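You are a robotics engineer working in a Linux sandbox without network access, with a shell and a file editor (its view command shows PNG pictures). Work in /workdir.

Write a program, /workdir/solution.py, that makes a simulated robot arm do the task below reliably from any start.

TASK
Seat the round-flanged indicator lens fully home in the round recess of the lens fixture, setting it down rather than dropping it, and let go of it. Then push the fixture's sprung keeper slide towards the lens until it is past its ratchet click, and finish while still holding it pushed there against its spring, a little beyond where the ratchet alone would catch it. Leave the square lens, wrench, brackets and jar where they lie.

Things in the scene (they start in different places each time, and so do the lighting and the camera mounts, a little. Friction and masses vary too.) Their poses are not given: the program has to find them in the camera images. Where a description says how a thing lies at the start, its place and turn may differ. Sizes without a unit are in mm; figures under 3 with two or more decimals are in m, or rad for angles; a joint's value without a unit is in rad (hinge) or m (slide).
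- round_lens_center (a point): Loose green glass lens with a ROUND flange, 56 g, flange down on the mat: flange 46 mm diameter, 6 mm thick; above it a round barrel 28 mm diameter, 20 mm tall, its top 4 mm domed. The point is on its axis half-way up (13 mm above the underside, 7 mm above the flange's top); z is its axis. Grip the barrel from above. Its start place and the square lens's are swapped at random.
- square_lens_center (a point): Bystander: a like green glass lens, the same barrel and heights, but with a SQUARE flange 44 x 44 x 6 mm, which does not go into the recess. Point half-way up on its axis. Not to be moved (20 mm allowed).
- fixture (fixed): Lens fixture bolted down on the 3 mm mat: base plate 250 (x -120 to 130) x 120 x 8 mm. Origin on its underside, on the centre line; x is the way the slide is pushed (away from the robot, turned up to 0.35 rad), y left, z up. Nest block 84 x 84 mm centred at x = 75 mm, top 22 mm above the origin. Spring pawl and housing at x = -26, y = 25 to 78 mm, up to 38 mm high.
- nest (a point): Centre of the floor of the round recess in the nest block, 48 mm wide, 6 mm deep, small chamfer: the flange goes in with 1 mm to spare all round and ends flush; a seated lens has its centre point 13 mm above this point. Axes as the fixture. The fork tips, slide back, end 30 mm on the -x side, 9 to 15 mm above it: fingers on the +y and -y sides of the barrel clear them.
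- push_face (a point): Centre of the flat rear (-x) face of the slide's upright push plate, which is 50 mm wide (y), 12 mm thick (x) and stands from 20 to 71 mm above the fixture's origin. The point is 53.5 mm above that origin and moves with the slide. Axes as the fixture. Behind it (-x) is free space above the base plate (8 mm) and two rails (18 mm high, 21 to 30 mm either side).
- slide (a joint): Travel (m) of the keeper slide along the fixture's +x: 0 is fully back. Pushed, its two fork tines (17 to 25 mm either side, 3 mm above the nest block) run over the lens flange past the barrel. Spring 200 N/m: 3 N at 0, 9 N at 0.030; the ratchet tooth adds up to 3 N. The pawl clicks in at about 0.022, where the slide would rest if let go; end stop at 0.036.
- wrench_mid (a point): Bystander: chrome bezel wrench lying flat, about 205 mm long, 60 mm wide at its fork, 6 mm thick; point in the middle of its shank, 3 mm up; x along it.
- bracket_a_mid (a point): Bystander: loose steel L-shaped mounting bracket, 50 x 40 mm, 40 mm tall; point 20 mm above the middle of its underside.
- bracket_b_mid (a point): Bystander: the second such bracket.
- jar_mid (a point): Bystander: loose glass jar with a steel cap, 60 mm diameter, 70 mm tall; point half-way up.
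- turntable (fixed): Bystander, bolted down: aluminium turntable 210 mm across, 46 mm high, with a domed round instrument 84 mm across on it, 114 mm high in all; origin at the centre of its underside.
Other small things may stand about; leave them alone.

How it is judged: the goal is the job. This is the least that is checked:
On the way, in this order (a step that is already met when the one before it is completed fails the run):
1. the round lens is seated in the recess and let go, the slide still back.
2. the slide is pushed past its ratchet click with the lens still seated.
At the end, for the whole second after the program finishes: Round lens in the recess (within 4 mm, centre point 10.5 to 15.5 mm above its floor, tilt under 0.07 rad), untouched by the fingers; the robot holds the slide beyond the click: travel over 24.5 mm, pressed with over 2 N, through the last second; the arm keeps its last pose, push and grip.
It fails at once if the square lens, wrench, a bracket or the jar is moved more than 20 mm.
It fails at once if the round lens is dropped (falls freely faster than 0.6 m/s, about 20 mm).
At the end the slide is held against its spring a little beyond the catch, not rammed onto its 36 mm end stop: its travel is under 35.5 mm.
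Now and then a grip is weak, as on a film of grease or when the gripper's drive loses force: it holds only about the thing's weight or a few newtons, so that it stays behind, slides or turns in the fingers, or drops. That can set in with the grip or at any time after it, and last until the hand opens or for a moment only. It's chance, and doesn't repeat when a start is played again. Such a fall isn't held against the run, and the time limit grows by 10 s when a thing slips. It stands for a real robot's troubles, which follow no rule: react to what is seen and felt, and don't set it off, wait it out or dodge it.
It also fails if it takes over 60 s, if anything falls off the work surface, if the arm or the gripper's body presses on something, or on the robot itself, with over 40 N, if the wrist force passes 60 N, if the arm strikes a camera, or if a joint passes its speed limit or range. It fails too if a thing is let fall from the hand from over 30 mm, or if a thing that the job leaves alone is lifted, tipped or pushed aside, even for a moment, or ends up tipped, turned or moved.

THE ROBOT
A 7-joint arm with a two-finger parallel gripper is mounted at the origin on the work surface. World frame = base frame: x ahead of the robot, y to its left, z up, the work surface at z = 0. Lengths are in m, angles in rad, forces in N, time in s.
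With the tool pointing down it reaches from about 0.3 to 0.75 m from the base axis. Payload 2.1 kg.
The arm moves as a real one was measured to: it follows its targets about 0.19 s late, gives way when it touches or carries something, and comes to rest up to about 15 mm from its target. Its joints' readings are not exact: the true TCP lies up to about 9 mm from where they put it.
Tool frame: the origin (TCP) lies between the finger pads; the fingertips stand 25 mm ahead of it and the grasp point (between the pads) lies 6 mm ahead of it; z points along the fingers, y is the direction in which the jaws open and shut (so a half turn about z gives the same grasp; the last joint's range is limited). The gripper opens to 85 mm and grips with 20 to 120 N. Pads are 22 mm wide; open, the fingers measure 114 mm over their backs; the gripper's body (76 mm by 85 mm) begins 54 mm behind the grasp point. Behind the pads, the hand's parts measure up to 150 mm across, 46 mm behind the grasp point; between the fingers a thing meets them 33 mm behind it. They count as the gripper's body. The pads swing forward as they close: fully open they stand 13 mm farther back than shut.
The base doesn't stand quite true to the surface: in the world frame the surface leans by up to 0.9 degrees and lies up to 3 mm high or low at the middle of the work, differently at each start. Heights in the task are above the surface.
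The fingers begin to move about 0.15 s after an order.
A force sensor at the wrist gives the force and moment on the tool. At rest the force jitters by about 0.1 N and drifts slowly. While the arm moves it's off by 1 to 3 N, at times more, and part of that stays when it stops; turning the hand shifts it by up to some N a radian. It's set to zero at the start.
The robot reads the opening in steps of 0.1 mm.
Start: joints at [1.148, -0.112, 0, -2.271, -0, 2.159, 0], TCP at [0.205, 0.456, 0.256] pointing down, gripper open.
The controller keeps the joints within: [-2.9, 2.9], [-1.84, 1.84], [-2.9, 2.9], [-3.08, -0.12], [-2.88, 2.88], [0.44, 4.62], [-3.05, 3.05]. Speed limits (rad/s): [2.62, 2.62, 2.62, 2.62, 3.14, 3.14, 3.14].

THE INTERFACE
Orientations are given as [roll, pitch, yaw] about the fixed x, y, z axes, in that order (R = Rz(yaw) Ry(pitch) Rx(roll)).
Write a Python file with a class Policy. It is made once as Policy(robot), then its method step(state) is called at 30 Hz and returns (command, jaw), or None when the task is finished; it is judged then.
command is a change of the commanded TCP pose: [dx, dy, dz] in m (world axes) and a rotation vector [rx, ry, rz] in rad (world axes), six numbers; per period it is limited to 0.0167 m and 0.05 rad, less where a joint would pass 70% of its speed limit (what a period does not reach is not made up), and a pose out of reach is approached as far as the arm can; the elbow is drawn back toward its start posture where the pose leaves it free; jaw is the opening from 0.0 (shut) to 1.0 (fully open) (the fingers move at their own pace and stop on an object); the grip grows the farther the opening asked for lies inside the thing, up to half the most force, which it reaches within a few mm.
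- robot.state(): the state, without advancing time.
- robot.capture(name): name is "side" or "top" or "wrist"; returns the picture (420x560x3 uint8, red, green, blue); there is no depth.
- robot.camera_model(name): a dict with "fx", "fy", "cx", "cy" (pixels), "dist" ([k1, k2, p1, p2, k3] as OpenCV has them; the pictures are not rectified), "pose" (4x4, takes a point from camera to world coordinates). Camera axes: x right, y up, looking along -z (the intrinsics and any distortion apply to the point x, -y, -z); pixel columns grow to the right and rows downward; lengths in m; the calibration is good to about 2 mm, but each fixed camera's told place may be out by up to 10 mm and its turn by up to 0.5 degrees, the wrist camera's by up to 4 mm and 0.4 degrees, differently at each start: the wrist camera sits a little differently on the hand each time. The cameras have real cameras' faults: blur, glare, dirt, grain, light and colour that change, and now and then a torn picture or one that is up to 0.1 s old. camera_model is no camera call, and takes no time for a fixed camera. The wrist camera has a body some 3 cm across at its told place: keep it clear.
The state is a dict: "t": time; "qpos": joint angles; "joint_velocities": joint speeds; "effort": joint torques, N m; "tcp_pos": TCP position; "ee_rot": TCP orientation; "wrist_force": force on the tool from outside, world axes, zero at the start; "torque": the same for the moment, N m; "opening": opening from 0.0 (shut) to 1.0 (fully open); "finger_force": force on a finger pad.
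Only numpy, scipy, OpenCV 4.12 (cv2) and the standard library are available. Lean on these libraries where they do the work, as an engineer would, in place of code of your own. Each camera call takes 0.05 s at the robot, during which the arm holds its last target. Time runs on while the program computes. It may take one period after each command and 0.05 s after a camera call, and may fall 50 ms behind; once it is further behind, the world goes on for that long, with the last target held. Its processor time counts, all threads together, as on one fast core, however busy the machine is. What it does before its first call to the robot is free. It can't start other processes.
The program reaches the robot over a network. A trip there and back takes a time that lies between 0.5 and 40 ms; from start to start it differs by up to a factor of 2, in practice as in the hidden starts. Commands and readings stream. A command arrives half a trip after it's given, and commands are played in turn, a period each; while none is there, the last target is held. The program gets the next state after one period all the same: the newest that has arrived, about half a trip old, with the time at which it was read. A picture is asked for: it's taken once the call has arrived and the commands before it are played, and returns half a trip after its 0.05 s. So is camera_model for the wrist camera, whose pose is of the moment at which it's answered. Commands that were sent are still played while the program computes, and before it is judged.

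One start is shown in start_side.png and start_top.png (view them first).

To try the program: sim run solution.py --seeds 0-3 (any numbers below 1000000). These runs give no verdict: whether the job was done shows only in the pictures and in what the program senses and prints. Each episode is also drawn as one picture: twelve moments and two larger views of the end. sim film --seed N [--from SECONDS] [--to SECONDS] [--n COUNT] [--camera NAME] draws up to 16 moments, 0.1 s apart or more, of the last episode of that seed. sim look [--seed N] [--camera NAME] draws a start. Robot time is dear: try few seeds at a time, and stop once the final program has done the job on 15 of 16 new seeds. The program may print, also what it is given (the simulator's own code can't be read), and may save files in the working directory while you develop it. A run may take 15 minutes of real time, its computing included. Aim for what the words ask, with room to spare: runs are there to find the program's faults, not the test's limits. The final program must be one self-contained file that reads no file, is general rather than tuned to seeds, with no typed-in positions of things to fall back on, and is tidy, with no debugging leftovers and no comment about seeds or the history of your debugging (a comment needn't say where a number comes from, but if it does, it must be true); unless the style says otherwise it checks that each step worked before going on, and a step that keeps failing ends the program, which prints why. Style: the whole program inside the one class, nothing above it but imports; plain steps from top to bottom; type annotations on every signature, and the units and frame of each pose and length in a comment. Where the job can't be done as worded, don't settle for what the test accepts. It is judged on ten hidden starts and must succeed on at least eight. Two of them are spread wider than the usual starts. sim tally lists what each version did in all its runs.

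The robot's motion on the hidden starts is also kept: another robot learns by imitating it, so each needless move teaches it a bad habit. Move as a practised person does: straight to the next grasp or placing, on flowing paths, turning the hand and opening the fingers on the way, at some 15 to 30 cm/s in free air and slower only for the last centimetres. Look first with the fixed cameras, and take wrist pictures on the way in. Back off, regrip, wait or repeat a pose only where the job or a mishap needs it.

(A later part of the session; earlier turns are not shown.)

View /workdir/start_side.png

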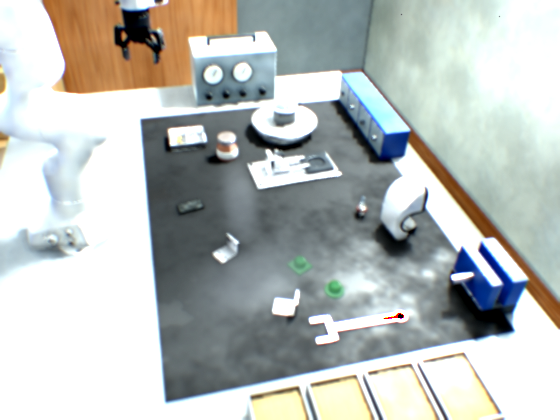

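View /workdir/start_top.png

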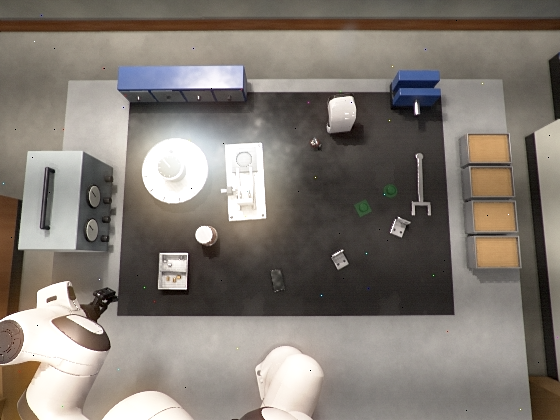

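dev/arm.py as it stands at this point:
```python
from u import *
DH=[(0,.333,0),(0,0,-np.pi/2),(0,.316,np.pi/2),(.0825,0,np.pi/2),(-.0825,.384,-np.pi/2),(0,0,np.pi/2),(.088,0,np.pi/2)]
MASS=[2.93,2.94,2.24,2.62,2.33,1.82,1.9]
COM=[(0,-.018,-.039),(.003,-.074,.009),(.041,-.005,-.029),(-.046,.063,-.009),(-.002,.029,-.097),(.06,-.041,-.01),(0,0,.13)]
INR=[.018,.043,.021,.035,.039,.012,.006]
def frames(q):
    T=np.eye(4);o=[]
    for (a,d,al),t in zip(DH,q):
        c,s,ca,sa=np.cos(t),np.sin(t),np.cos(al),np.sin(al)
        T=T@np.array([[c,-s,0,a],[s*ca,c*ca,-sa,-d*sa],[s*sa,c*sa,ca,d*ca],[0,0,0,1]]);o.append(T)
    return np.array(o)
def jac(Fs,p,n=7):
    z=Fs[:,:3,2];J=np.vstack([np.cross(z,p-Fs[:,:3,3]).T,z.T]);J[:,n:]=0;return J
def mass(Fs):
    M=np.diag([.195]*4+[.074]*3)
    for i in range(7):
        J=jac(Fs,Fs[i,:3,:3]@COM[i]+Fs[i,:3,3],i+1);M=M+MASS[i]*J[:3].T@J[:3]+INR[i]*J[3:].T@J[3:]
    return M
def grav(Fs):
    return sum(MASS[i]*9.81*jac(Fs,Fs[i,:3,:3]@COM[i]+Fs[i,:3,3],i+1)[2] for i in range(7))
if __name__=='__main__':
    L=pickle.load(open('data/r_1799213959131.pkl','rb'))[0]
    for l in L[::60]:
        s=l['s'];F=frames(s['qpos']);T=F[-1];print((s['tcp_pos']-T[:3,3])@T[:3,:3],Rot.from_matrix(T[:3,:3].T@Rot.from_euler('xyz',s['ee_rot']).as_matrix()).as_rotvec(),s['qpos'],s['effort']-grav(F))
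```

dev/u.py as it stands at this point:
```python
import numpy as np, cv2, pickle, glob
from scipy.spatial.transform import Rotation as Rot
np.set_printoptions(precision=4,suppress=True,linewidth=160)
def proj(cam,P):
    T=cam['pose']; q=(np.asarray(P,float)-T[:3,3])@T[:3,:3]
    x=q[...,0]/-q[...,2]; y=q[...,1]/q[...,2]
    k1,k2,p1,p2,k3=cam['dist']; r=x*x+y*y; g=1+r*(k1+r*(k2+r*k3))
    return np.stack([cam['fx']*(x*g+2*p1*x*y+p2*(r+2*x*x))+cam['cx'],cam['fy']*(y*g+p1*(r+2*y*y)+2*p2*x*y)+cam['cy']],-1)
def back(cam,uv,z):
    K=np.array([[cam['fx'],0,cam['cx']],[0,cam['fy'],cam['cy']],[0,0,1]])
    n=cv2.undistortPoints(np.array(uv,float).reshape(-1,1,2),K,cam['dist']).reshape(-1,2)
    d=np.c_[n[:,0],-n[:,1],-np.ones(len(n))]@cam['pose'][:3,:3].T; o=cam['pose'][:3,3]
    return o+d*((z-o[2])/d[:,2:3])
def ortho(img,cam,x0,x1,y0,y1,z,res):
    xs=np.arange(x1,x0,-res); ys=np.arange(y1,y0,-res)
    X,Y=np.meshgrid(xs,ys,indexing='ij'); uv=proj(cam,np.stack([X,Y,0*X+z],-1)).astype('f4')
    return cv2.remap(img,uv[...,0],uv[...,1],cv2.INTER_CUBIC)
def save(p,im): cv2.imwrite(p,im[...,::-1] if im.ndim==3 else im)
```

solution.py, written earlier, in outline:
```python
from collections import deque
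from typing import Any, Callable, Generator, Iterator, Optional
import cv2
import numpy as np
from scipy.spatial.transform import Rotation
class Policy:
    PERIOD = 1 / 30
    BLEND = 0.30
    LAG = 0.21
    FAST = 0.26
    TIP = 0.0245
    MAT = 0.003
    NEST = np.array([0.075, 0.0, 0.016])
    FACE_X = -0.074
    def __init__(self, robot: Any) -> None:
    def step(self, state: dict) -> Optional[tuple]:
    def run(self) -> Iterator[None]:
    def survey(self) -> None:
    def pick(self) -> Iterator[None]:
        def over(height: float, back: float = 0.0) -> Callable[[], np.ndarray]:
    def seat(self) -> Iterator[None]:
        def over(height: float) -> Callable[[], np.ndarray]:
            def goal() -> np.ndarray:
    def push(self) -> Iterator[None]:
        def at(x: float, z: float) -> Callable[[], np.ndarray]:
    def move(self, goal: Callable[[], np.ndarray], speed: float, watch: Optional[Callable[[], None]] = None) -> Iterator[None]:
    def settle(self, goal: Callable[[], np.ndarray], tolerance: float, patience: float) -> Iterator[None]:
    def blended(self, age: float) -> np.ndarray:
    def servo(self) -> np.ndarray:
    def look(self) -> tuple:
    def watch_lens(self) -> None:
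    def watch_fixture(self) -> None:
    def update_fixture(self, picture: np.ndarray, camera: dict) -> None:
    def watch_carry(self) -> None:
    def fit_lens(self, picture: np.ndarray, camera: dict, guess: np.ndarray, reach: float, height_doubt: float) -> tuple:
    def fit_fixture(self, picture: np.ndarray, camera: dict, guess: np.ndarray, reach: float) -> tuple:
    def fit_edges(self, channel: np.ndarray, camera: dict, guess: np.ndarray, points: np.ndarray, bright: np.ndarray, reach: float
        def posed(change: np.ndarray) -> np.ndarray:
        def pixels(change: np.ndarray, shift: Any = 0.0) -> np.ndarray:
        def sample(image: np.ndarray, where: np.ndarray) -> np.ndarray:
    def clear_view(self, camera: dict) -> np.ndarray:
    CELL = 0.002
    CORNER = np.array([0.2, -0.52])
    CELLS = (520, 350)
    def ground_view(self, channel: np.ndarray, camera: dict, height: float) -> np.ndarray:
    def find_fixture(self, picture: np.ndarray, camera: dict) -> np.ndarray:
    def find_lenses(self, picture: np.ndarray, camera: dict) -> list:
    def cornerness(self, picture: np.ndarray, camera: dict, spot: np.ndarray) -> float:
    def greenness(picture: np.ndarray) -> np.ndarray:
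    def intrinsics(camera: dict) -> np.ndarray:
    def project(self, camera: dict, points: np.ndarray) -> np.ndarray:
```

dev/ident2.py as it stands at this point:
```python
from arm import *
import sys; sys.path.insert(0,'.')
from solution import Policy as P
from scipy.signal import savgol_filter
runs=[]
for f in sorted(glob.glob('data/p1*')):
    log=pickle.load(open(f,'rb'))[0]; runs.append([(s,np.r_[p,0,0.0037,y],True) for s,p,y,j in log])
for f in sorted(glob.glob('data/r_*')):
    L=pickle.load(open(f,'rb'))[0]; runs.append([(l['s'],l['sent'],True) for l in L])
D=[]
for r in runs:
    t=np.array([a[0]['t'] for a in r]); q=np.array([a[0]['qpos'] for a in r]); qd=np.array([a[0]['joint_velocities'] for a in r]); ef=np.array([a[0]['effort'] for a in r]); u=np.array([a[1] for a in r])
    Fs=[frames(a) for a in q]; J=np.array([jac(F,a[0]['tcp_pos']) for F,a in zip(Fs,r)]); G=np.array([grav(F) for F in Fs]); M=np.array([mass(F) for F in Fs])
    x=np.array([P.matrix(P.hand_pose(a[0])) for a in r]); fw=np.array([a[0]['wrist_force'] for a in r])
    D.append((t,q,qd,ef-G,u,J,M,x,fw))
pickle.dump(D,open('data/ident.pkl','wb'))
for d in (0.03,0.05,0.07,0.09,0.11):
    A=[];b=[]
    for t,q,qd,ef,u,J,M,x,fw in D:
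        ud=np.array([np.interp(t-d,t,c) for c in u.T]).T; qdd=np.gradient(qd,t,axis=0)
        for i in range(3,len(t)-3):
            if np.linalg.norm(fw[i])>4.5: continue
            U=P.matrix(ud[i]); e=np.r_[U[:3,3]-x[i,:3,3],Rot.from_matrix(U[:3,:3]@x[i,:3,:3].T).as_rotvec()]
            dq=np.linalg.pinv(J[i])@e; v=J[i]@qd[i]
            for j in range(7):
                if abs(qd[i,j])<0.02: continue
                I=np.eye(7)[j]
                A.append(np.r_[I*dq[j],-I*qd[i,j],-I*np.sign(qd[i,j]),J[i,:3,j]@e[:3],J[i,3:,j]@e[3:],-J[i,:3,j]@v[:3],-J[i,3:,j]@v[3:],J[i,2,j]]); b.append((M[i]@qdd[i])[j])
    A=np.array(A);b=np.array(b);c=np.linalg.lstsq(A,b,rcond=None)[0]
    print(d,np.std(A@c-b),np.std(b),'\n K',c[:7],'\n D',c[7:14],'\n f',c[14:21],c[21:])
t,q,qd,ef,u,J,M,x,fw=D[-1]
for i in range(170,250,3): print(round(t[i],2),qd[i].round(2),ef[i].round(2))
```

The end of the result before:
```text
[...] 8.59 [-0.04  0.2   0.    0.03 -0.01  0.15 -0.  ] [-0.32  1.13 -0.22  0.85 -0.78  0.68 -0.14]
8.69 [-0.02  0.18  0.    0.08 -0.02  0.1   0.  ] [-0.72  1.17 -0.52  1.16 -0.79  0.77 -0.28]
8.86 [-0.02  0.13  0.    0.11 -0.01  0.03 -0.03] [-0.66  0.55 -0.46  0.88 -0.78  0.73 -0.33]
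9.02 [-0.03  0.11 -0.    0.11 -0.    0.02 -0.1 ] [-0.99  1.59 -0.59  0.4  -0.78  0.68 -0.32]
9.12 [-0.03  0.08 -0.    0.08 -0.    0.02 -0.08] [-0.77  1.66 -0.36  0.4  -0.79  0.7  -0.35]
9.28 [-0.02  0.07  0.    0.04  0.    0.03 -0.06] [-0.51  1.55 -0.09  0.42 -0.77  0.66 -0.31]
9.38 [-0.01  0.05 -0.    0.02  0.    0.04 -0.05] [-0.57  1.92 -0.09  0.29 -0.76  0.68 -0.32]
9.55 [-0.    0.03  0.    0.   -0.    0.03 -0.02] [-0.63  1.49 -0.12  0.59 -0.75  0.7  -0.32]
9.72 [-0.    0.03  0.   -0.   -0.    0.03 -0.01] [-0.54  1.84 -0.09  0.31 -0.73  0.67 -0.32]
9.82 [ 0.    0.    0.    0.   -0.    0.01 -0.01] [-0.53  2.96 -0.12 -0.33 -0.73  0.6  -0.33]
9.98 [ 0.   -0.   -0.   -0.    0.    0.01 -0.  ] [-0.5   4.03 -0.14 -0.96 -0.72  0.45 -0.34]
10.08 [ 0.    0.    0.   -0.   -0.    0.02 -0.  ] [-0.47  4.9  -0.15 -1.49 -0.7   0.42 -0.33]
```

```bash
cd /workdir; cat > dev/ident3.py <<'E'
from arm import *
import sys; sys.path.insert(0,'.')
from solution import Policy as P
from scipy.optimize import least_squares
D=pickle.load(open('data/ident.pkl','rb'))
Q0=np.array([1.148,-.112,0,-2.271,0,2.159,0])
def tcp(F): T=F[-1].copy(); T[:3,3]+=T[:3,2]*.2554; return T
def ik(q,U,g):
    for k in range(2):
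        F=frames(q);T=tcp(F);J=jac(F,T[:3,3]);Ji=np.linalg.pinv(J)
        e=np.r_[U[:3,3]-T[:3,3],cv2.Rodrigues(U[:3,:3]@T[:3,:3].T)[0].ravel()]
        q=q+Ji@e+(g*(np.eye(7)-Ji@J)@(Q0-q) if k==0 else 0)
    return q
def targets(d,g):
    q=Q0.copy();o=[]
    for u in d[4]: q=ik(q,P.matrix(u),g);o.append(q)
    return np.array(o)
KQ=np.array([40,30,50,25,35,25,10.]);DQ=np.array([4,6,5,5,3,2,1.])
dt=1/120
def sim(Ps,d,QD,n):
    t,q,qd,ef,u,J,M,x,fw=d; B=len(Ps); Q=np.tile(q[0],(B,1));V=np.zeros((B,7));out=[]
    kq=KQ*Ps[:,0:1];dq=DQ*Ps[:,1:2];kx=np.repeat(Ps[:,2:4],3,1);dx=np.repeat(Ps[:,4:6],3,1);f=Ps[:,6:13];dl=Ps[:,13];pay=Ps[:,14]
    for i in range(n):
        out.append(Q.copy()); Ji=J[i]
        K=np.einsum('aj,ba,ak->bjk',Ji,kx,Ji)+kq[:,:,None]*np.eye(7);Dm=np.einsum('aj,ba,ak->bjk',Ji,dx,Ji)+dq[:,:,None]*np.eye(7)
        A=M[i]+dt*Dm; Ai=np.linalg.inv(A); dg=np.einsum('bjj->bj',A); fr=np.zeros((B,7))
        for tt in np.arange(t[i],t[i+1]-dt/2,dt):
            k=np.clip(np.searchsorted(t,tt-dl)-1,0,None); w=np.clip((tt-dl-t[k])*30,0,1)[:,None]; qt=QD[np.maximum(k-1,0)]*(1-w)+QD[k]*w
            r=V@M[i]+dt*(np.einsum('bjk,bk->bj',K,qt-Q)-pay[:,None]*Ji[2])
            for it in range(3):
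                for j in range(7):
                    vj=np.einsum('bk,bk->b',Ai[:,j],r+fr); fr[:,j]=np.clip(fr[:,j]-vj/Ai[:,j,j],-f[:,j]*dt,f[:,j]*dt)
            V=np.einsum('bjk,bk->bj',Ai,r+fr);Q=Q+dt*V
    return np.array(out)
if __name__=='__main__':
  for g in (0.01,0.03,0.1):
    print(g,[np.std((targets(d,g)-d[1])[120:],axis=0)[[0,2,4]] for d in D])
  g=float(sys.argv[1]); QD=[targets(d,g) for d in D]; N=[len(D[0][0])-1,len(D[1][0])-1,200,240]
  def R(Ps):
    o=[]
    for d,qd,n in zip(D,QD,N):
        e=np.einsum('iaj,ibj->bia',d[5][:n],sim(Ps,d,qd,n)-d[1][:n,None])*[1,1,1,.2,.2,.2]; o.append(e.reshape(len(Ps),-1))
    return np.hstack(o)*1000
  p=np.array([1,1,400,15,37,2,1.1,1.1,1.1,1.1,.76,.6,.3,.03,.5]);h=np.abs(p)*.03;h[13]=.003
  for it in range(7):
    r=R(np.vstack([p,p+np.diag(h)]));Jm=(r[1:]-r[0]).T;print(r[0].reshape(-1,6).std(0),p,flush=True)
    p=p-h*np.linalg.solve(Jm.T@Jm+1*np.eye(len(p)),Jm.T@r[0])
E
time python3 dev/ident3.py 0.03
```

```text
0.01 [array([0.0729, 0.0726, 0.0733]), array([0.1   , 0.098 , 0.0991]), array([0.0708, 0.0579, 0.054 ]), array([0.0872, 0.0543, 0.0412])]
0.03 [array([0.0738, 0.0719, 0.067 ]), array([0.109 , 0.1118, 0.0845]), array([0.0842, 0.0773, 0.0544]), array([0.1219, 0.1002, 0.0657])]
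0.1 [array([0.0782, 0.075 , 0.0641]), array([0.1128, 0.1185, 0.0734]), array([0.094 , 0.0865, 0.0546]), array([0.1364, 0.1186, 0.0737])]
[6.0076 5.7014 7.3071 2.9357 3.2584 2.0397] [  1.     1.   400.    15.    37.     2.     1.1    1.1    1.1    1.1    0.76   0.6    0.3    0.03   0.5 ]
[3.7402 3.2456 6.8224 2.3339 3.2836 1.0719] [  1.061    1.2875 495.5003  18.1543  45.879    2.3472   1.2891   1.1548   0.7806   0.4913   1.0592   0.7204   0.3326   0.0803  -1.0795]
[3.6439 3.4053 6.7678 2.2557 3.2218 1.0962] [  0.9673   1.2008 336.4085  16.7036  39.3092   2.6735   1.177    1.2325   0.7312   0.151    1.1866   0.69     0.352    0.0593  -1.7693]
[3.7801 3.2444 6.6464 2.229  3.2176 1.0642] [  1.0764   1.2731 333.619   16.987   35.9694   2.7856   1.2334   1.2006   0.7342   0.328    1.348    0.7054   0.3987   0.0574  -2.0484]
[3.7745 3.2357 6.6391 2.1995 3.2124 1.0661] [  1.1801   1.3745 338.3707  18.0492  34.8234   2.9111   1.2817   1.2277   0.7577   0.341    1.4797   0.7527   0.4399   0.0611  -2.2135]
[3.7703 3.2349 6.6317 2.1819 3.2056 1.0682] [  1.2746   1.4543 344.2942  19.1364  34.1359   3.0329   1.3372   1.2772   0.7861   0.3673   1.6031   0.801    0.4796   0.0641  -2.3314]
[3.7674 3.2299 6.6278 2.1682 3.1974 1.0736] [  1.3605   1.5258 348.6164  19.9839  33.6701   3.1273   1.3774   1.3232   0.8055   0.385    1.7128   0.8453   0.5112   0.0664  -2.4191]

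real	0m9.683s
user	0m10.218s
sys	0m0.039s
```

```bash
cd /workdir; python3 - <<'E'
import re
s=open('dev/ident3.py').read()
s=s.replace("""    for u in d[4]: q=ik(q,P.matrix(u),g);o.append(q)""","""    for t,u in zip(d[0],d[4]): q=np.array([np.interp(t+g,d[0],c) for c in d[1].T]); q=ik(ik(q,P.matrix(u),0),P.matrix(u),0);o.append(q)""")
s=s.replace("for g in (0.01,0.03,0.1):","for g in ():")
open('dev/ident3.py','w').write(s)
E
for g in 0.3 0.6 1.0; do python3 dev/ident3.py $g | tail -2; done
```

```text
[1.7458 1.994  0.988  0.5919 0.5691 0.6362] [  1.8303   1.9142 347.9863  15.9462  28.4784   2.1351   1.2674   1.0137   0.9847   1.1244   1.56     1.3793   0.5147   0.0818   1.8402]
[1.7459 1.9911 0.9759 0.5858 0.5555 0.6349] [  1.8917   1.958  353.1756  16.6047  28.2192   2.1927   1.2917   1.0481   1.0085   1.1481   1.6178   1.4227   0.5331   0.0834   1.8994]
[1.723  1.9289 0.9988 0.6594 0.5696 0.633 ] [  1.8077   1.8956 348.1021  15.9069  29.059    2.1183   1.1985   1.0148   1.1892   1.1337   1.4855   1.3719   0.5132   0.0799   1.8364]
[1.7281 1.9376 0.9877 0.6511 0.5556 0.6366] [  1.8861   1.9547 354.8694  16.4013  28.6818   2.1508   1.2593   1.0505   1.1542   1.1674   1.5462   1.4189   0.5315   0.0823   1.8974]
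[1.6699 1.9528 1.0558 0.7537 0.5747 0.661 ] [  1.8457   1.9257 350.0217  15.7968  28.3515   2.0247   1.2861   1.0395   1.3234   1.1588   1.4218   1.3874   0.516    0.0809   1.8167]
[1.6713 1.9513 1.0431 0.7498 0.5633 0.661 ] [  1.9119   1.9731 356.2124  16.315   28.1341   2.0596   1.3162   1.0749   1.3556   1.1897   1.4728   1.431    0.5331   0.0827   1.8753]
```

```bash
cd /workdir; cat > dev/fake.py <<'E'
from ident3 import *
class Arm:
    def __init__(s,rng,q=Q0):
        s.q=q.copy();s.v=np.zeros(7);s.qd=[q.copy()]*20;s.t=0;s.U=tcp(frames(q));s.fr=np.zeros(7)
        r=lambda n=None:np.exp(rng.normal(0,.12,n))
        s.kq=KQ*1.87*r();s.dq=DQ*1.94*r();s.kx=np.repeat([352,16],3)*r();s.dx=np.repeat([28.3,2.15],3)*r();s.f=np.array([1.25,1.05,1.1,1.15,1.55,1.4,.52])*r(7);s.dl=rng.integers(7,11);s.pay=1.85;s.cur=q.copy()
    def state(s):
        T=tcp(frames(s.q));return dict(t=s.t,qpos=s.q.copy(),joint_velocities=s.v.copy(),tcp_pos=T[:3,3],ee_rot=Rot.from_matrix(T[:3,:3]).as_euler('xyz'),wrist_force=np.zeros(3),opening=1.,finger_force=0.)
    def camera_model(s,n): return dict(pose=np.eye(4))
    def run(s,c,n=4):
        old=s.cur
        if c is not None:
            s.U[:3,3]+=c[:3];s.U[:3,:3]=cv2.Rodrigues(c[3:])[0]@s.U[:3,:3];s.cur=ik(s.cur,s.U,.012)
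        F=frames(s.q);J=jac(F,tcp(F)[:3,3]);M=mass(F);K=J.T*s.kx@J+np.diag(s.kq);Ai=np.linalg.inv(M+dt*(J.T*s.dx@J+np.diag(s.dq)));fr=s.fr
        for k in range(n):
            s.qd.append(old+(s.cur-old)*min(1,(k+1)/4));r=M@s.v+dt*(K@(s.qd[-1-s.dl]-s.q)-s.pay*J[2])
            for it in range(3):
                for j in range(7): fr[j]=min(max(fr[j]-Ai[j]@(r+fr)/Ai[j,j],-s.f[j]*dt),s.f[j]*dt)
            s.v=Ai@(r+fr);s.q=s.q+dt*s.v;s.t+=dt
E
cat > dev/tune.py <<'E'
from fake import *
from multiprocessing import Pool
from collections import deque
class T(P):
    cfg={}
    def watch(self):
        self.last_look=self.clock; self.robot.run(None,7)
    def run(self):
        rng=self.rng; self.rec={}
        L=np.array([rng.uniform(.42,.7),rng.uniform(-.32,-.13),.04,0,0,rng.uniform(-.35,.35)]); N=np.r_[rng.uniform(.55,.73),rng.uniform(-.08,.18),.055,0,0,L[5]]
        self.L,self.N=L,N
        z=lambda G,h:(lambda:G+[0,0,h,0,0,0]); c=self.cfg
        yield from self.move(z(L,.11),.26)
        yield from self.move(z(L,.035),.15,self.watch)
        yield from self.move(z(L,.012),.06,self.watch)
        yield from self.move(z(L,0),.03,self.watch)
        for i in range(15): yield
        self.rec['grip']=self.hand_pose(self.state)-L
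        for i in range(6): yield
        yield from self.move(z(L,.065),.18)
        yield from self.move(z(N,.055),.26)
        yield from self.move(z(N,.025),c.get('v1',.08),self.watch)
        for _ in self.move(z(N,-.02),c.get('v2',.03),self.watch):
            if self.state['tcp_pos'][2]<N[2]+.006: break
            yield
        self.rec['seat']=self.hand_pose(self.state)-N; self.rec['t']=self.clock
    def servo(self):
        c=self.cfg
        if c['k']=='A': return super().servo()
        if not hasattr(self,'m'): self.m=self.sent.copy();self.mv=np.zeros(6);self.hist=deque([np.r_[-1,self.sent],np.r_[0,self.sent]],maxlen=20);self.ff=np.zeros(6);self.pd=np.zeros(6)
        self.trail.append(np.r_[self.clock,self.aim]); wanted=self.blended(0.); y=self.hand_pose(self.state)
        due=self.blended(c.get('lag',.21)); vel=(wanted-self.blended(.1))/.1; speed=np.linalg.norm(wanted[:3]-due[:3])/.21
        ff=0
        if c.get('ff'):
            F=frames(self.state['qpos']);J=jac(F,self.state['tcp_pos']);K=J.T*np.repeat([350,16],3)@J+np.diag(KQ*1.87)
            yaw=y[5];B=np.eye(6);B[3:5,3:5]=[[np.cos(yaw),-np.sin(yaw)],[np.sin(yaw),np.cos(yaw)]]
            w=np.linalg.pinv(J)@B@(vel+c.get('ke',0)*(due-y)*(1/(1+(speed/.08)**2)))
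            tgt=B.T@J@np.linalg.solve(K,np.array([1.25,1.05,1.1,1.15,1.55,1.4,.52])*np.tanh(w/c.get('w0',.02)))*c['ff']
            self.ff+=(tgt-self.ff)*min(1,self.dt/.05); ff=self.ff
        if c['k']=='I':
            g=1/(1+(speed/c.get('vs',.08))**2); e=due-y
            self.trim+=c['ki']*self.dt*e*g; goal=wanted+self.trim+ff+c.get('kp',0)*e*g
        else:
            H=np.array(self.hist);w,zt=c.get('w',9.5),c.get('z',.7)
            for k in range(4):
                tt=self.clock-self.dt*(1-(k+.5)/4)-c.get('d',.09);u=np.array([np.interp(tt,H[:,0],a) for a in H.T[1:]])
                self.mv+=self.dt/4*(w*w*(u-self.m)-2*zt*w*self.mv);self.m+=self.dt/4*self.mv
            d=self.m-y; 
            self.pd+=(d-self.pd)*min(1,self.dt/c['tau']); self.trim=self.pd+c.get('lead',0)*(d-self.pd); goal=wanted+self.trim+ff
        change=goal-self.sent
        change/=max(1.0,np.linalg.norm(change[:3])/0.0165,np.linalg.norm(change[3:])/0.048)
        turn=self.matrix(self.sent+change)[:3,:3]@self.matrix(self.sent)[:3,:3].T; self.sent=self.sent+change; self.hist.append(np.r_[self.clock,self.sent-ff])
        return np.r_[change[:3],Rot.from_matrix(turn).as_rotvec()]
def one(a):
    cfg,seed=a; rng=np.random.default_rng(seed); A=Arm(rng); p=T(A); p.cfg=cfg; p.rng=rng
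    while True:
        r=p.step(A.state())
        if r is None: break
        A.run(r[0])
    return np.r_[p.rec['grip'][:3]*1e3,p.rec['seat'][:2]*1e3,p.rec['seat'][3:5]*1e3,p.rec['t']]
if __name__=='__main__':
    np.set_printoptions(precision=1)
    with Pool(4) as pool:
        for cfg in eval(sys.argv[1]):
            R=np.array(pool.map(one,[(cfg,s) for s in range(16)])); print(cfg,'\n   mean',R.mean(0),'std',R.std(0),'max',abs(R).max(0),flush=True)
E
export OMP_NUM_THREADS=1; time python3 dev/tune.py "[dict(k='A'),dict(k='I',ki=2.5,kp=.5),dict(k='I',ki=4,kp=.8),dict(k='M',tau=.1),dict(k='M',tau=.04),dict(k='M',tau=.08,lead=1.8),dict(k='M',tau=.1,ff=.8),dict(k='M',tau=.1,ff=.8,ke=3),dict(k='I',ki=2,kp=.3,ff=.9,ke=3),dict(k='M',tau=.08,lead=1.8,ff=.8,ke=3)]"
```

```text
{'k': 'A'} 
   mean [ 1.2 -0.3 -1.1 -0.4  0.1 -1.9  7.7  8. ] std [0.9 0.7 0.7 1.6 0.4 5.8 5.7 0.5] max [ 3.9  2.3  3.4  5.   1.1  9.8 19.2  9.1]
{'k': 'I', 'ki': 2.5, 'kp': 0.5} 
   mean [ 0.3  0.1 -1.6  0.   0.  -2.7  4.3  8. ] std [0.6 0.4 0.7 1.5 1.1 3.4 3.2 0.5] max [ 2.   0.8  3.   4.2  1.9  7.5 10.7  9.2]
{'k': 'I', 'ki': 4, 'kp': 0.8} 
   mean [-0.1 -0.9 -2.6  0.7  0.7 -1.4  2.8  8. ] std [0.8 1.3 1.2 1.1 2.  2.9 2.7 0.5] max [2.1 2.8 5.4 3.1 4.4 7.7 6.8 9.2]
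{'k': 'M', 'tau': 0.1} 
   mean [-0.3  0.2 -1.   1.4  0.4 -1.1  1.   8. ] std [0.8 1.  1.1 0.8 1.1 2.5 1.9 0.5] max [1.9 2.4 3.1 2.4 2.4 7.9 4.  9.2]
{'k': 'M', 'tau': 0.04} 
   mean [-0.9 -0.3 -1.2  1.1  0.6 -0.4  0.9  7.9] std [0.9 1.  1.  0.9 1.5 2.1 1.8 0.5] max [3.  2.1 3.3 2.8 4.  5.8 3.7 9.2]
{'k': 'M', 'tau': 0.08, 'lead': 1.8} 
   mean [-1.2 -0.6 -1.3  0.5  0.5 -0.   0.8  7.9] std [1.1 1.1 1.  1.  1.2 1.7 2.1 0.5] max [3.4 3.3 2.8 3.  2.6 4.2 6.1 9.2]
{'k': 'M', 'tau': 0.1, 'ff': 0.8} 
   mean [-0.1  0.3 -0.9  1.6  0.2 -1.4  0.1  8. ] std [0.9 0.8 1.1 0.9 0.8 1.7 1.3 0.5] max [1.9 2.  3.4 3.2 1.8 5.  2.9 9.2]
{'k': 'M', 'tau': 0.1, 'ff': 0.8, 'ke': 3} 
   mean [-0.3 -0.1 -0.7  0.6 -0.4 -0.4 -0.1  8. ] std [0.9 0.9 1.1 0.8 1.1 1.3 1.1 0.5] max [2.6 1.6 3.1 2.2 1.9 2.8 3.  9.2]
{'k': 'I', 'ki': 2, 'kp': 0.3, 'ff': 0.9, 'ke': 3} 
   mean [-0.6  0.6 -0.7  0.3 -0.9 -1.1 -0.1  8. ] std [0.8 0.3 0.7 0.9 1.1 1.5 1.4 0.5] max [1.5 1.7 2.3 2.8 2.5 4.3 2.9 9.2]
{'k': 'M', 'tau': 0.08, 'lead': 1.8, 'ff': 0.8, 'ke': 3} 
   mean [-0.9 -0.7 -0.2  0.4 -0.3  0.2 -0.2  8. ] std [0.9 1.3 1.  0.7 1.3 1.6 1.7 0.5] max [2.7 3.3 2.  1.7 3.  4.1 3.8 9.2]

real	0m11.138s
user	0m40.764s
sys	0m0.152s
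```

```bash
cd /workdir; export OMP_NUM_THREADS=1; python3 dev/tune.py "[dict(k='I',ki=ki,kp=kp,vs=vs,v1=.06,v2=.025,lag=lag) for ki,kp,vs,lag in [(2.5,0,.08,.21),(2,.3,.08,.21),(2.5,.3,.08,.21),(3,.3,.08,.21),(2.5,.3,.05,.21),(2.5,.3,.15,.21),(3,.4,.15,.21),(2.5,.3,.08,.25),(2.5,.3,.15,.25),(2.5,.3,1,.25),(3,.3,.08,.25)]]+[dict(k='M',tau=t,v1=.06,v2=.025,z=z) for t in (.1,.2) for z in (.6,.8)]"
```

```bash
cd /workdir; cat > dev/cal.py <<'E'
from u import *
import sys; sys.path.insert(0,'.')
from solution import Policy
P=Policy.__new__(Policy)
for f,idx in (('data/r_1799213955974.pkl',[29,30,31]),('data/r_1799213959131.pkl',[31,32,33])):
    L,V,C,mount,wrist=pickle.load(open(f,'rb'))
    def cam(i):
        n,im,a,b,_=C[i]; w=(b['t']-.05-a['t'])/(b['t']-a['t']); H=P.matrix((1-w)*P.hand_pose(a)+w*P.hand_pose(b)); return im.astype('f4'),dict(wrist,pose=H@mount,hand=H,opening=b['opening'])
    for v in V:
        if v['n']<150 and v['i']<11:
            im,c=cam(v['i']); p,s=P.fit_lens(im,c,v['pose'],.01,.02); print(v['i'],s,p[:3,3]*1e3,c['hand'][2,3])
    for i in idx:
        im,c=cam(i); F=[v for v in V if v['i']==i and v['n']>150][0]['pose']; F,s=P.fit_fixture(im,c,F,.01)
        p,s2=P.fit_lens(im,c,F@P.placed(P.NEST+[0,0,.003]),.015,.02); print(i,round(s,2),round(s2,2),(P.apply(np.linalg.inv(F),p[:3,3])-P.NEST)*1e3,P.apply(F,P.NEST)*1e3)
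        if i==idx[1]:
            fo,px,seen,good,miss,*_=P.dbg; print(miss.round(1))
            x,y=px.mean(0).astype(int); g=P.greenness(im); z=8
            a=cv2.resize(np.hstack([im[y-60:y+60,x-60:x+60]*1.7,np.dstack([g[y-60:y+60,x-60:x+60]*4+30]*3)]).clip(0,255).astype('u1'),None,fx=7,fy=7,interpolation=cv2.INTER_CUBIC)
            for q in px:
                for o in (0,120): cv2.circle(a,tuple(((q-[x-60-o,y-60]+.5)*7).astype(int)),2,(255,0,0),-1)
            save('/tmp/m%d.png'%(i==32),a)
E
python3 dev/cal.py
```

View /tmp/m0.png

View /tmp/m1.png

```text
{'k': 'I', 'ki': 2.5, 'kp': 0, 'vs': 0.08, 'v1': 0.06, 'v2': 0.025, 'lag': 0.21} 
   mean [ 1.2 -0.3 -1.1 -0.4  0.2 -0.5  7.5  8.3] std [0.9 0.7 0.7 2.  0.6 5.3 6.8 0.5] max [ 3.9  2.3  3.4  4.9  1.3  9.4 21.8  9.4]
{'k': 'I', 'ki': 2, 'kp': 0.3, 'vs': 0.08, 'v1': 0.06, 'v2': 0.025, 'lag': 0.21} 
   mean [ 0.2  0.3 -1.3 -0.2 -0.2 -2.5  5.2  8.2] std [0.4 0.4 0.5 1.2 0.6 3.8 4.1 0.5] max [ 1.4  1.1  2.1  3.6  1.4  8.4 14.1  9.4]
{'k': 'I', 'ki': 2.5, 'kp': 0.3, 'vs': 0.08, 'v1': 0.06, 'v2': 0.025, 'lag': 0.21} 
   mean [ 0.6  0.2 -1.3  0.1 -0.  -2.1  4.3  8.2] std [0.7 0.5 0.5 1.5 0.7 3.4 3.7 0.5] max [ 2.8  1.2  2.4  3.4  1.2  6.9 12.4  9.4]
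{'k': 'I', 'ki': 3, 'kp': 0.3, 'vs': 0.08, 'v1': 0.06, 'v2': 0.025, 'lag': 0.21} 
   mean [ 1.1  0.1 -1.3  0.7  0.2 -1.3  3.   8.2] std [1.  0.5 0.6 1.1 0.7 3.1 2.9 0.5] max [4.1 1.5 2.7 2.3 1.4 6.9 9.2 9.4]
{'k': 'I', 'ki': 2.5, 'kp': 0.3, 'vs': 0.05, 'v1': 0.06, 'v2': 0.025, 'lag': 0.21} 
   mean [-0.   0.4 -1.2 -0.5 -0.2 -1.4  5.8  8.2] std [0.2 0.3 0.4 0.9 0.5 3.8 5.1 0.5] max [ 0.5  1.1  2.   2.2  1.4  7.6 17.   9.4]
{'k': 'I', 'ki': 2.5, 'kp': 0.3, 'vs': 0.15, 'v1': 0.06, 'v2': 0.025, 'lag': 0.21} 
   mean [ 1.5  0.  -1.8  1.1  0.2 -2.2  3.1  8.2] std [0.9 0.5 0.8 1.2 0.6 3.1 2.3 0.5] max [3.6 1.1 4.1 2.6 1.2 9.  7.2 9.4]
{'k': 'I', 'ki': 3, 'kp': 0.4, 'vs': 0.15, 'v1': 0.06, 'v2': 0.025, 'lag': 0.21} 
   mean [ 1.   0.1 -2.2  0.9  0.2 -1.8  2.6  8.2] std [0.9 0.7 1.1 1.  0.5 3.  2.  0.5] max [2.7 1.4 4.6 2.7 1.  8.3 6.4 9.4]
{'k': 'I', 'ki': 2.5, 'kp': 0.3, 'vs': 0.08, 'v1': 0.06, 'v2': 0.025, 'lag': 0.25} 
   mean [ 0.1  0.7 -0.2 -0.7 -0.3 -1.2  6.5  8.3] std [0.2 0.4 0.5 1.1 0.6 4.1 5.8 0.5] max [ 0.4  1.5  1.1  2.8  1.5  8.2 18.5  9.4]
{'k': 'I', 'ki': 2.5, 'kp': 0.3, 'vs': 0.15, 'v1': 0.06, 'v2': 0.025, 'lag': 0.25} 
   mean [ 0.6  0.6 -0.3  0.2  0.1 -2.2  3.8  8.3] std [0.8 0.5 0.6 1.2 0.7 3.3 3.  0.5] max [ 3.2  1.6  1.7  2.5  1.3  7.6 10.1  9.4]
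{'k': 'I', 'ki': 2.5, 'kp': 0.3, 'vs': 1, 'v1': 0.06, 'v2': 0.025, 'lag': 0.25} 
   mean [ 1.   0.2 -0.4  1.   0.3 -2.1  2.6  8.2] std [0.8 0.5 0.7 1.2 0.5 3.1 2.3 0.5] max [3.  1.2 1.8 2.8 1.4 9.4 6.1 9.4]
{'k': 'I', 'ki': 3, 'kp': 0.3, 'vs': 0.08, 'v1': 0.06, 'v2': 0.025, 'lag': 0.25} 
   mean [ 0.3  0.5 -0.4 -0.4 -0.1 -1.   5.6  8.3] std [0.3 0.5 0.5 1.4 0.7 3.8 5.6 0.5] max [ 1.1  1.6  1.5  2.9  1.4  7.8 18.   9.4]
{'k': 'M', 'tau': 0.1, 'v1': 0.06, 'v2': 0.025, 'z': 0.6} 
   mean [-1.   0.7 -0.5 -0.5  0.4  1.7 -1.4  8.2] std [0.7 0.9 0.9 0.9 0.9 2.6 2.2 0.5] max [1.9 2.7 2.6 1.7 1.7 8.8 8.2 9.4]
{'k': 'M', 'tau': 0.1, 'v1': 0.06, 'v2': 0.025, 'z': 0.8} 
   mean [ 0.2 -0.2 -0.8  1.   0.6 -1.2  0.9  8.2] std [0.7 0.8 1.2 0.9 0.9 2.5 1.7 0.5] max [1.8 1.5 3.3 2.6 2.8 5.9 4.2 9.4]
{'k': 'M', 'tau': 0.2, 'v1': 0.06, 'v2': 0.025, 'z': 0.6} 
   mean [ 0.2  0.2 -1.4  0.6  0.5 -1.1  1.4  8.1] std [0.6 0.7 1.  0.9 0.8 2.8 1.9 0.5] max [2.1 1.7 3.7 2.7 1.7 8.5 5.7 9.4]
{'k': 'M', 'tau': 0.2, 'v1': 0.06, 'v2': 0.025, 'z': 0.8} 
   mean [ 1.1  0.2 -0.2  1.2  0.4 -2.   1.9  8.2] std [0.8 0.6 0.7 1.3 0.6 3.1 2.  0.5] max [ 2.4  1.5  2.   3.3  1.2 10.2  5.5  9.4]
```

```text
3 1.0 [ 629.0937 -136.55      2.4153] 0.1776383648089172
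4 1.0 [ 624.6366 -136.6899    3.1878] 0.16876630632860168
5 1.0 [ 623.6494 -141.9944   -2.7973] 0.1619107863321972
6 1.0 [ 618.7798 -141.4845   -2.3801] 0.151205417210353
7 1.0 [ 617.2384 -140.3752   -1.0813] 0.12197547386202459
8 1.0 [ 617.5267 -139.9881    0.6177] 0.08712098503029424
9 0.9861111111111112 [ 617.6153 -139.326     0.7098] 0.06193522887553781
10 0.971830985915493 [ 617.5201 -138.8024    0.4928] 0.04987466954709025
29 0.78 0.78 [ 3.4355 -0.1434 -2.9842] [634.7272 109.9854  22.6021]
30 0.85 0.94 [ 3.1181 -0.3831 -2.4014] [633.985  109.8371  22.7161]
[-0.4 -0.4 -0.2  0.9  0.9  1.   0.7  0.2  0.3  0.7  0.5  0.1  0.2  0.2  0.3  0.  -0.8 -0.1 -0.  -0.1 -0.9 -0.1  0.  -0.3 -0.5 -0.4 -0.  -0.2 -0.6 -0.3  0.1
  0.2  0.3 -0.1  1.4  1.2  1.6  1.1  1.3  1.4  1.1  1.1  0.6  1.1  0.3  0.2 -0.3  0.1  0.  -1.1 -1.  -0.5 -0.7 -0.7 -0.6 -0.   0.1 -0.   0.3  0.6  0.9  0.6
  0.3  0.4  0.8  1.2  0.2 -0.4 -0.  -0.3 -1.2 -0.9]
31 0.9 0.86 [ 4.8213 -0.2212 -4.9223] [633.6549 111.202   23.1646]
3 0.8333333333333334 [ 700.2698 -205.2517    4.9769] 0.17594386348092148
4 0.9027777777777778 [ 698.4998 -209.4172    3.4321] 0.16781616858610202
5 1.0 [ 695.9395 -211.5352    0.6516] 0.16326339087688893
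6 1.0 [ 691.6761 -212.6147   -0.1329] 0.1577059406655996
7 1.0 [ 688.2715 -211.4311   -0.4963] 0.13318258613690467
8 1.0 [ 688.5792 -210.6536    0.4841] 0.09500972669637534
9 0.9861111111111112 [ 688.874  -209.8542    0.9217] 0.06725200551349352
10 0.9565217391304348 [ 688.6863 -209.3252    1.4513] 0.054106237522304514
31 0.8 0.8 [  6.6454 -10.8027   2.5613] [650.0039  94.6285  20.5269]
32 0.87 0.87 [  6.3245 -10.9606   3.6906] [649.5259  94.2406  19.9326]
[-2.6 -2.3 -0.9 -0.6 -0.3  1.1  0.8  0.4  0.4  0.8  0.4 -0.1  0.2  0.4  0.5  0.2 -0.2 -0.1 -0.  -0.2 -0.6  0.1  0.1  0.2 -0.3 -0.3  0.2 -0.  -0.7 -0.5 -0.1
  0.4 -0.7 -0.1 -0.1  0.2 -0.7 -0.3  0.2  0.2  0.1 -0.7  0.4  0.3  0.9  1.   0.2  0.2  0.3 -0.2 -0.8 -0.2 -0.4 -0.6 -0.3  0.2  0.3  0.1  0.3  0.5  0.8  0.5
  0.2  1.1  1.3 -0.1 -1.3 -1.6 -1.6 -2.6 -2.7 -2.1]
33 0.79 0.81 [  7.7758 -10.8564   2.7055] [648.0471  95.5062  20.4288]
```

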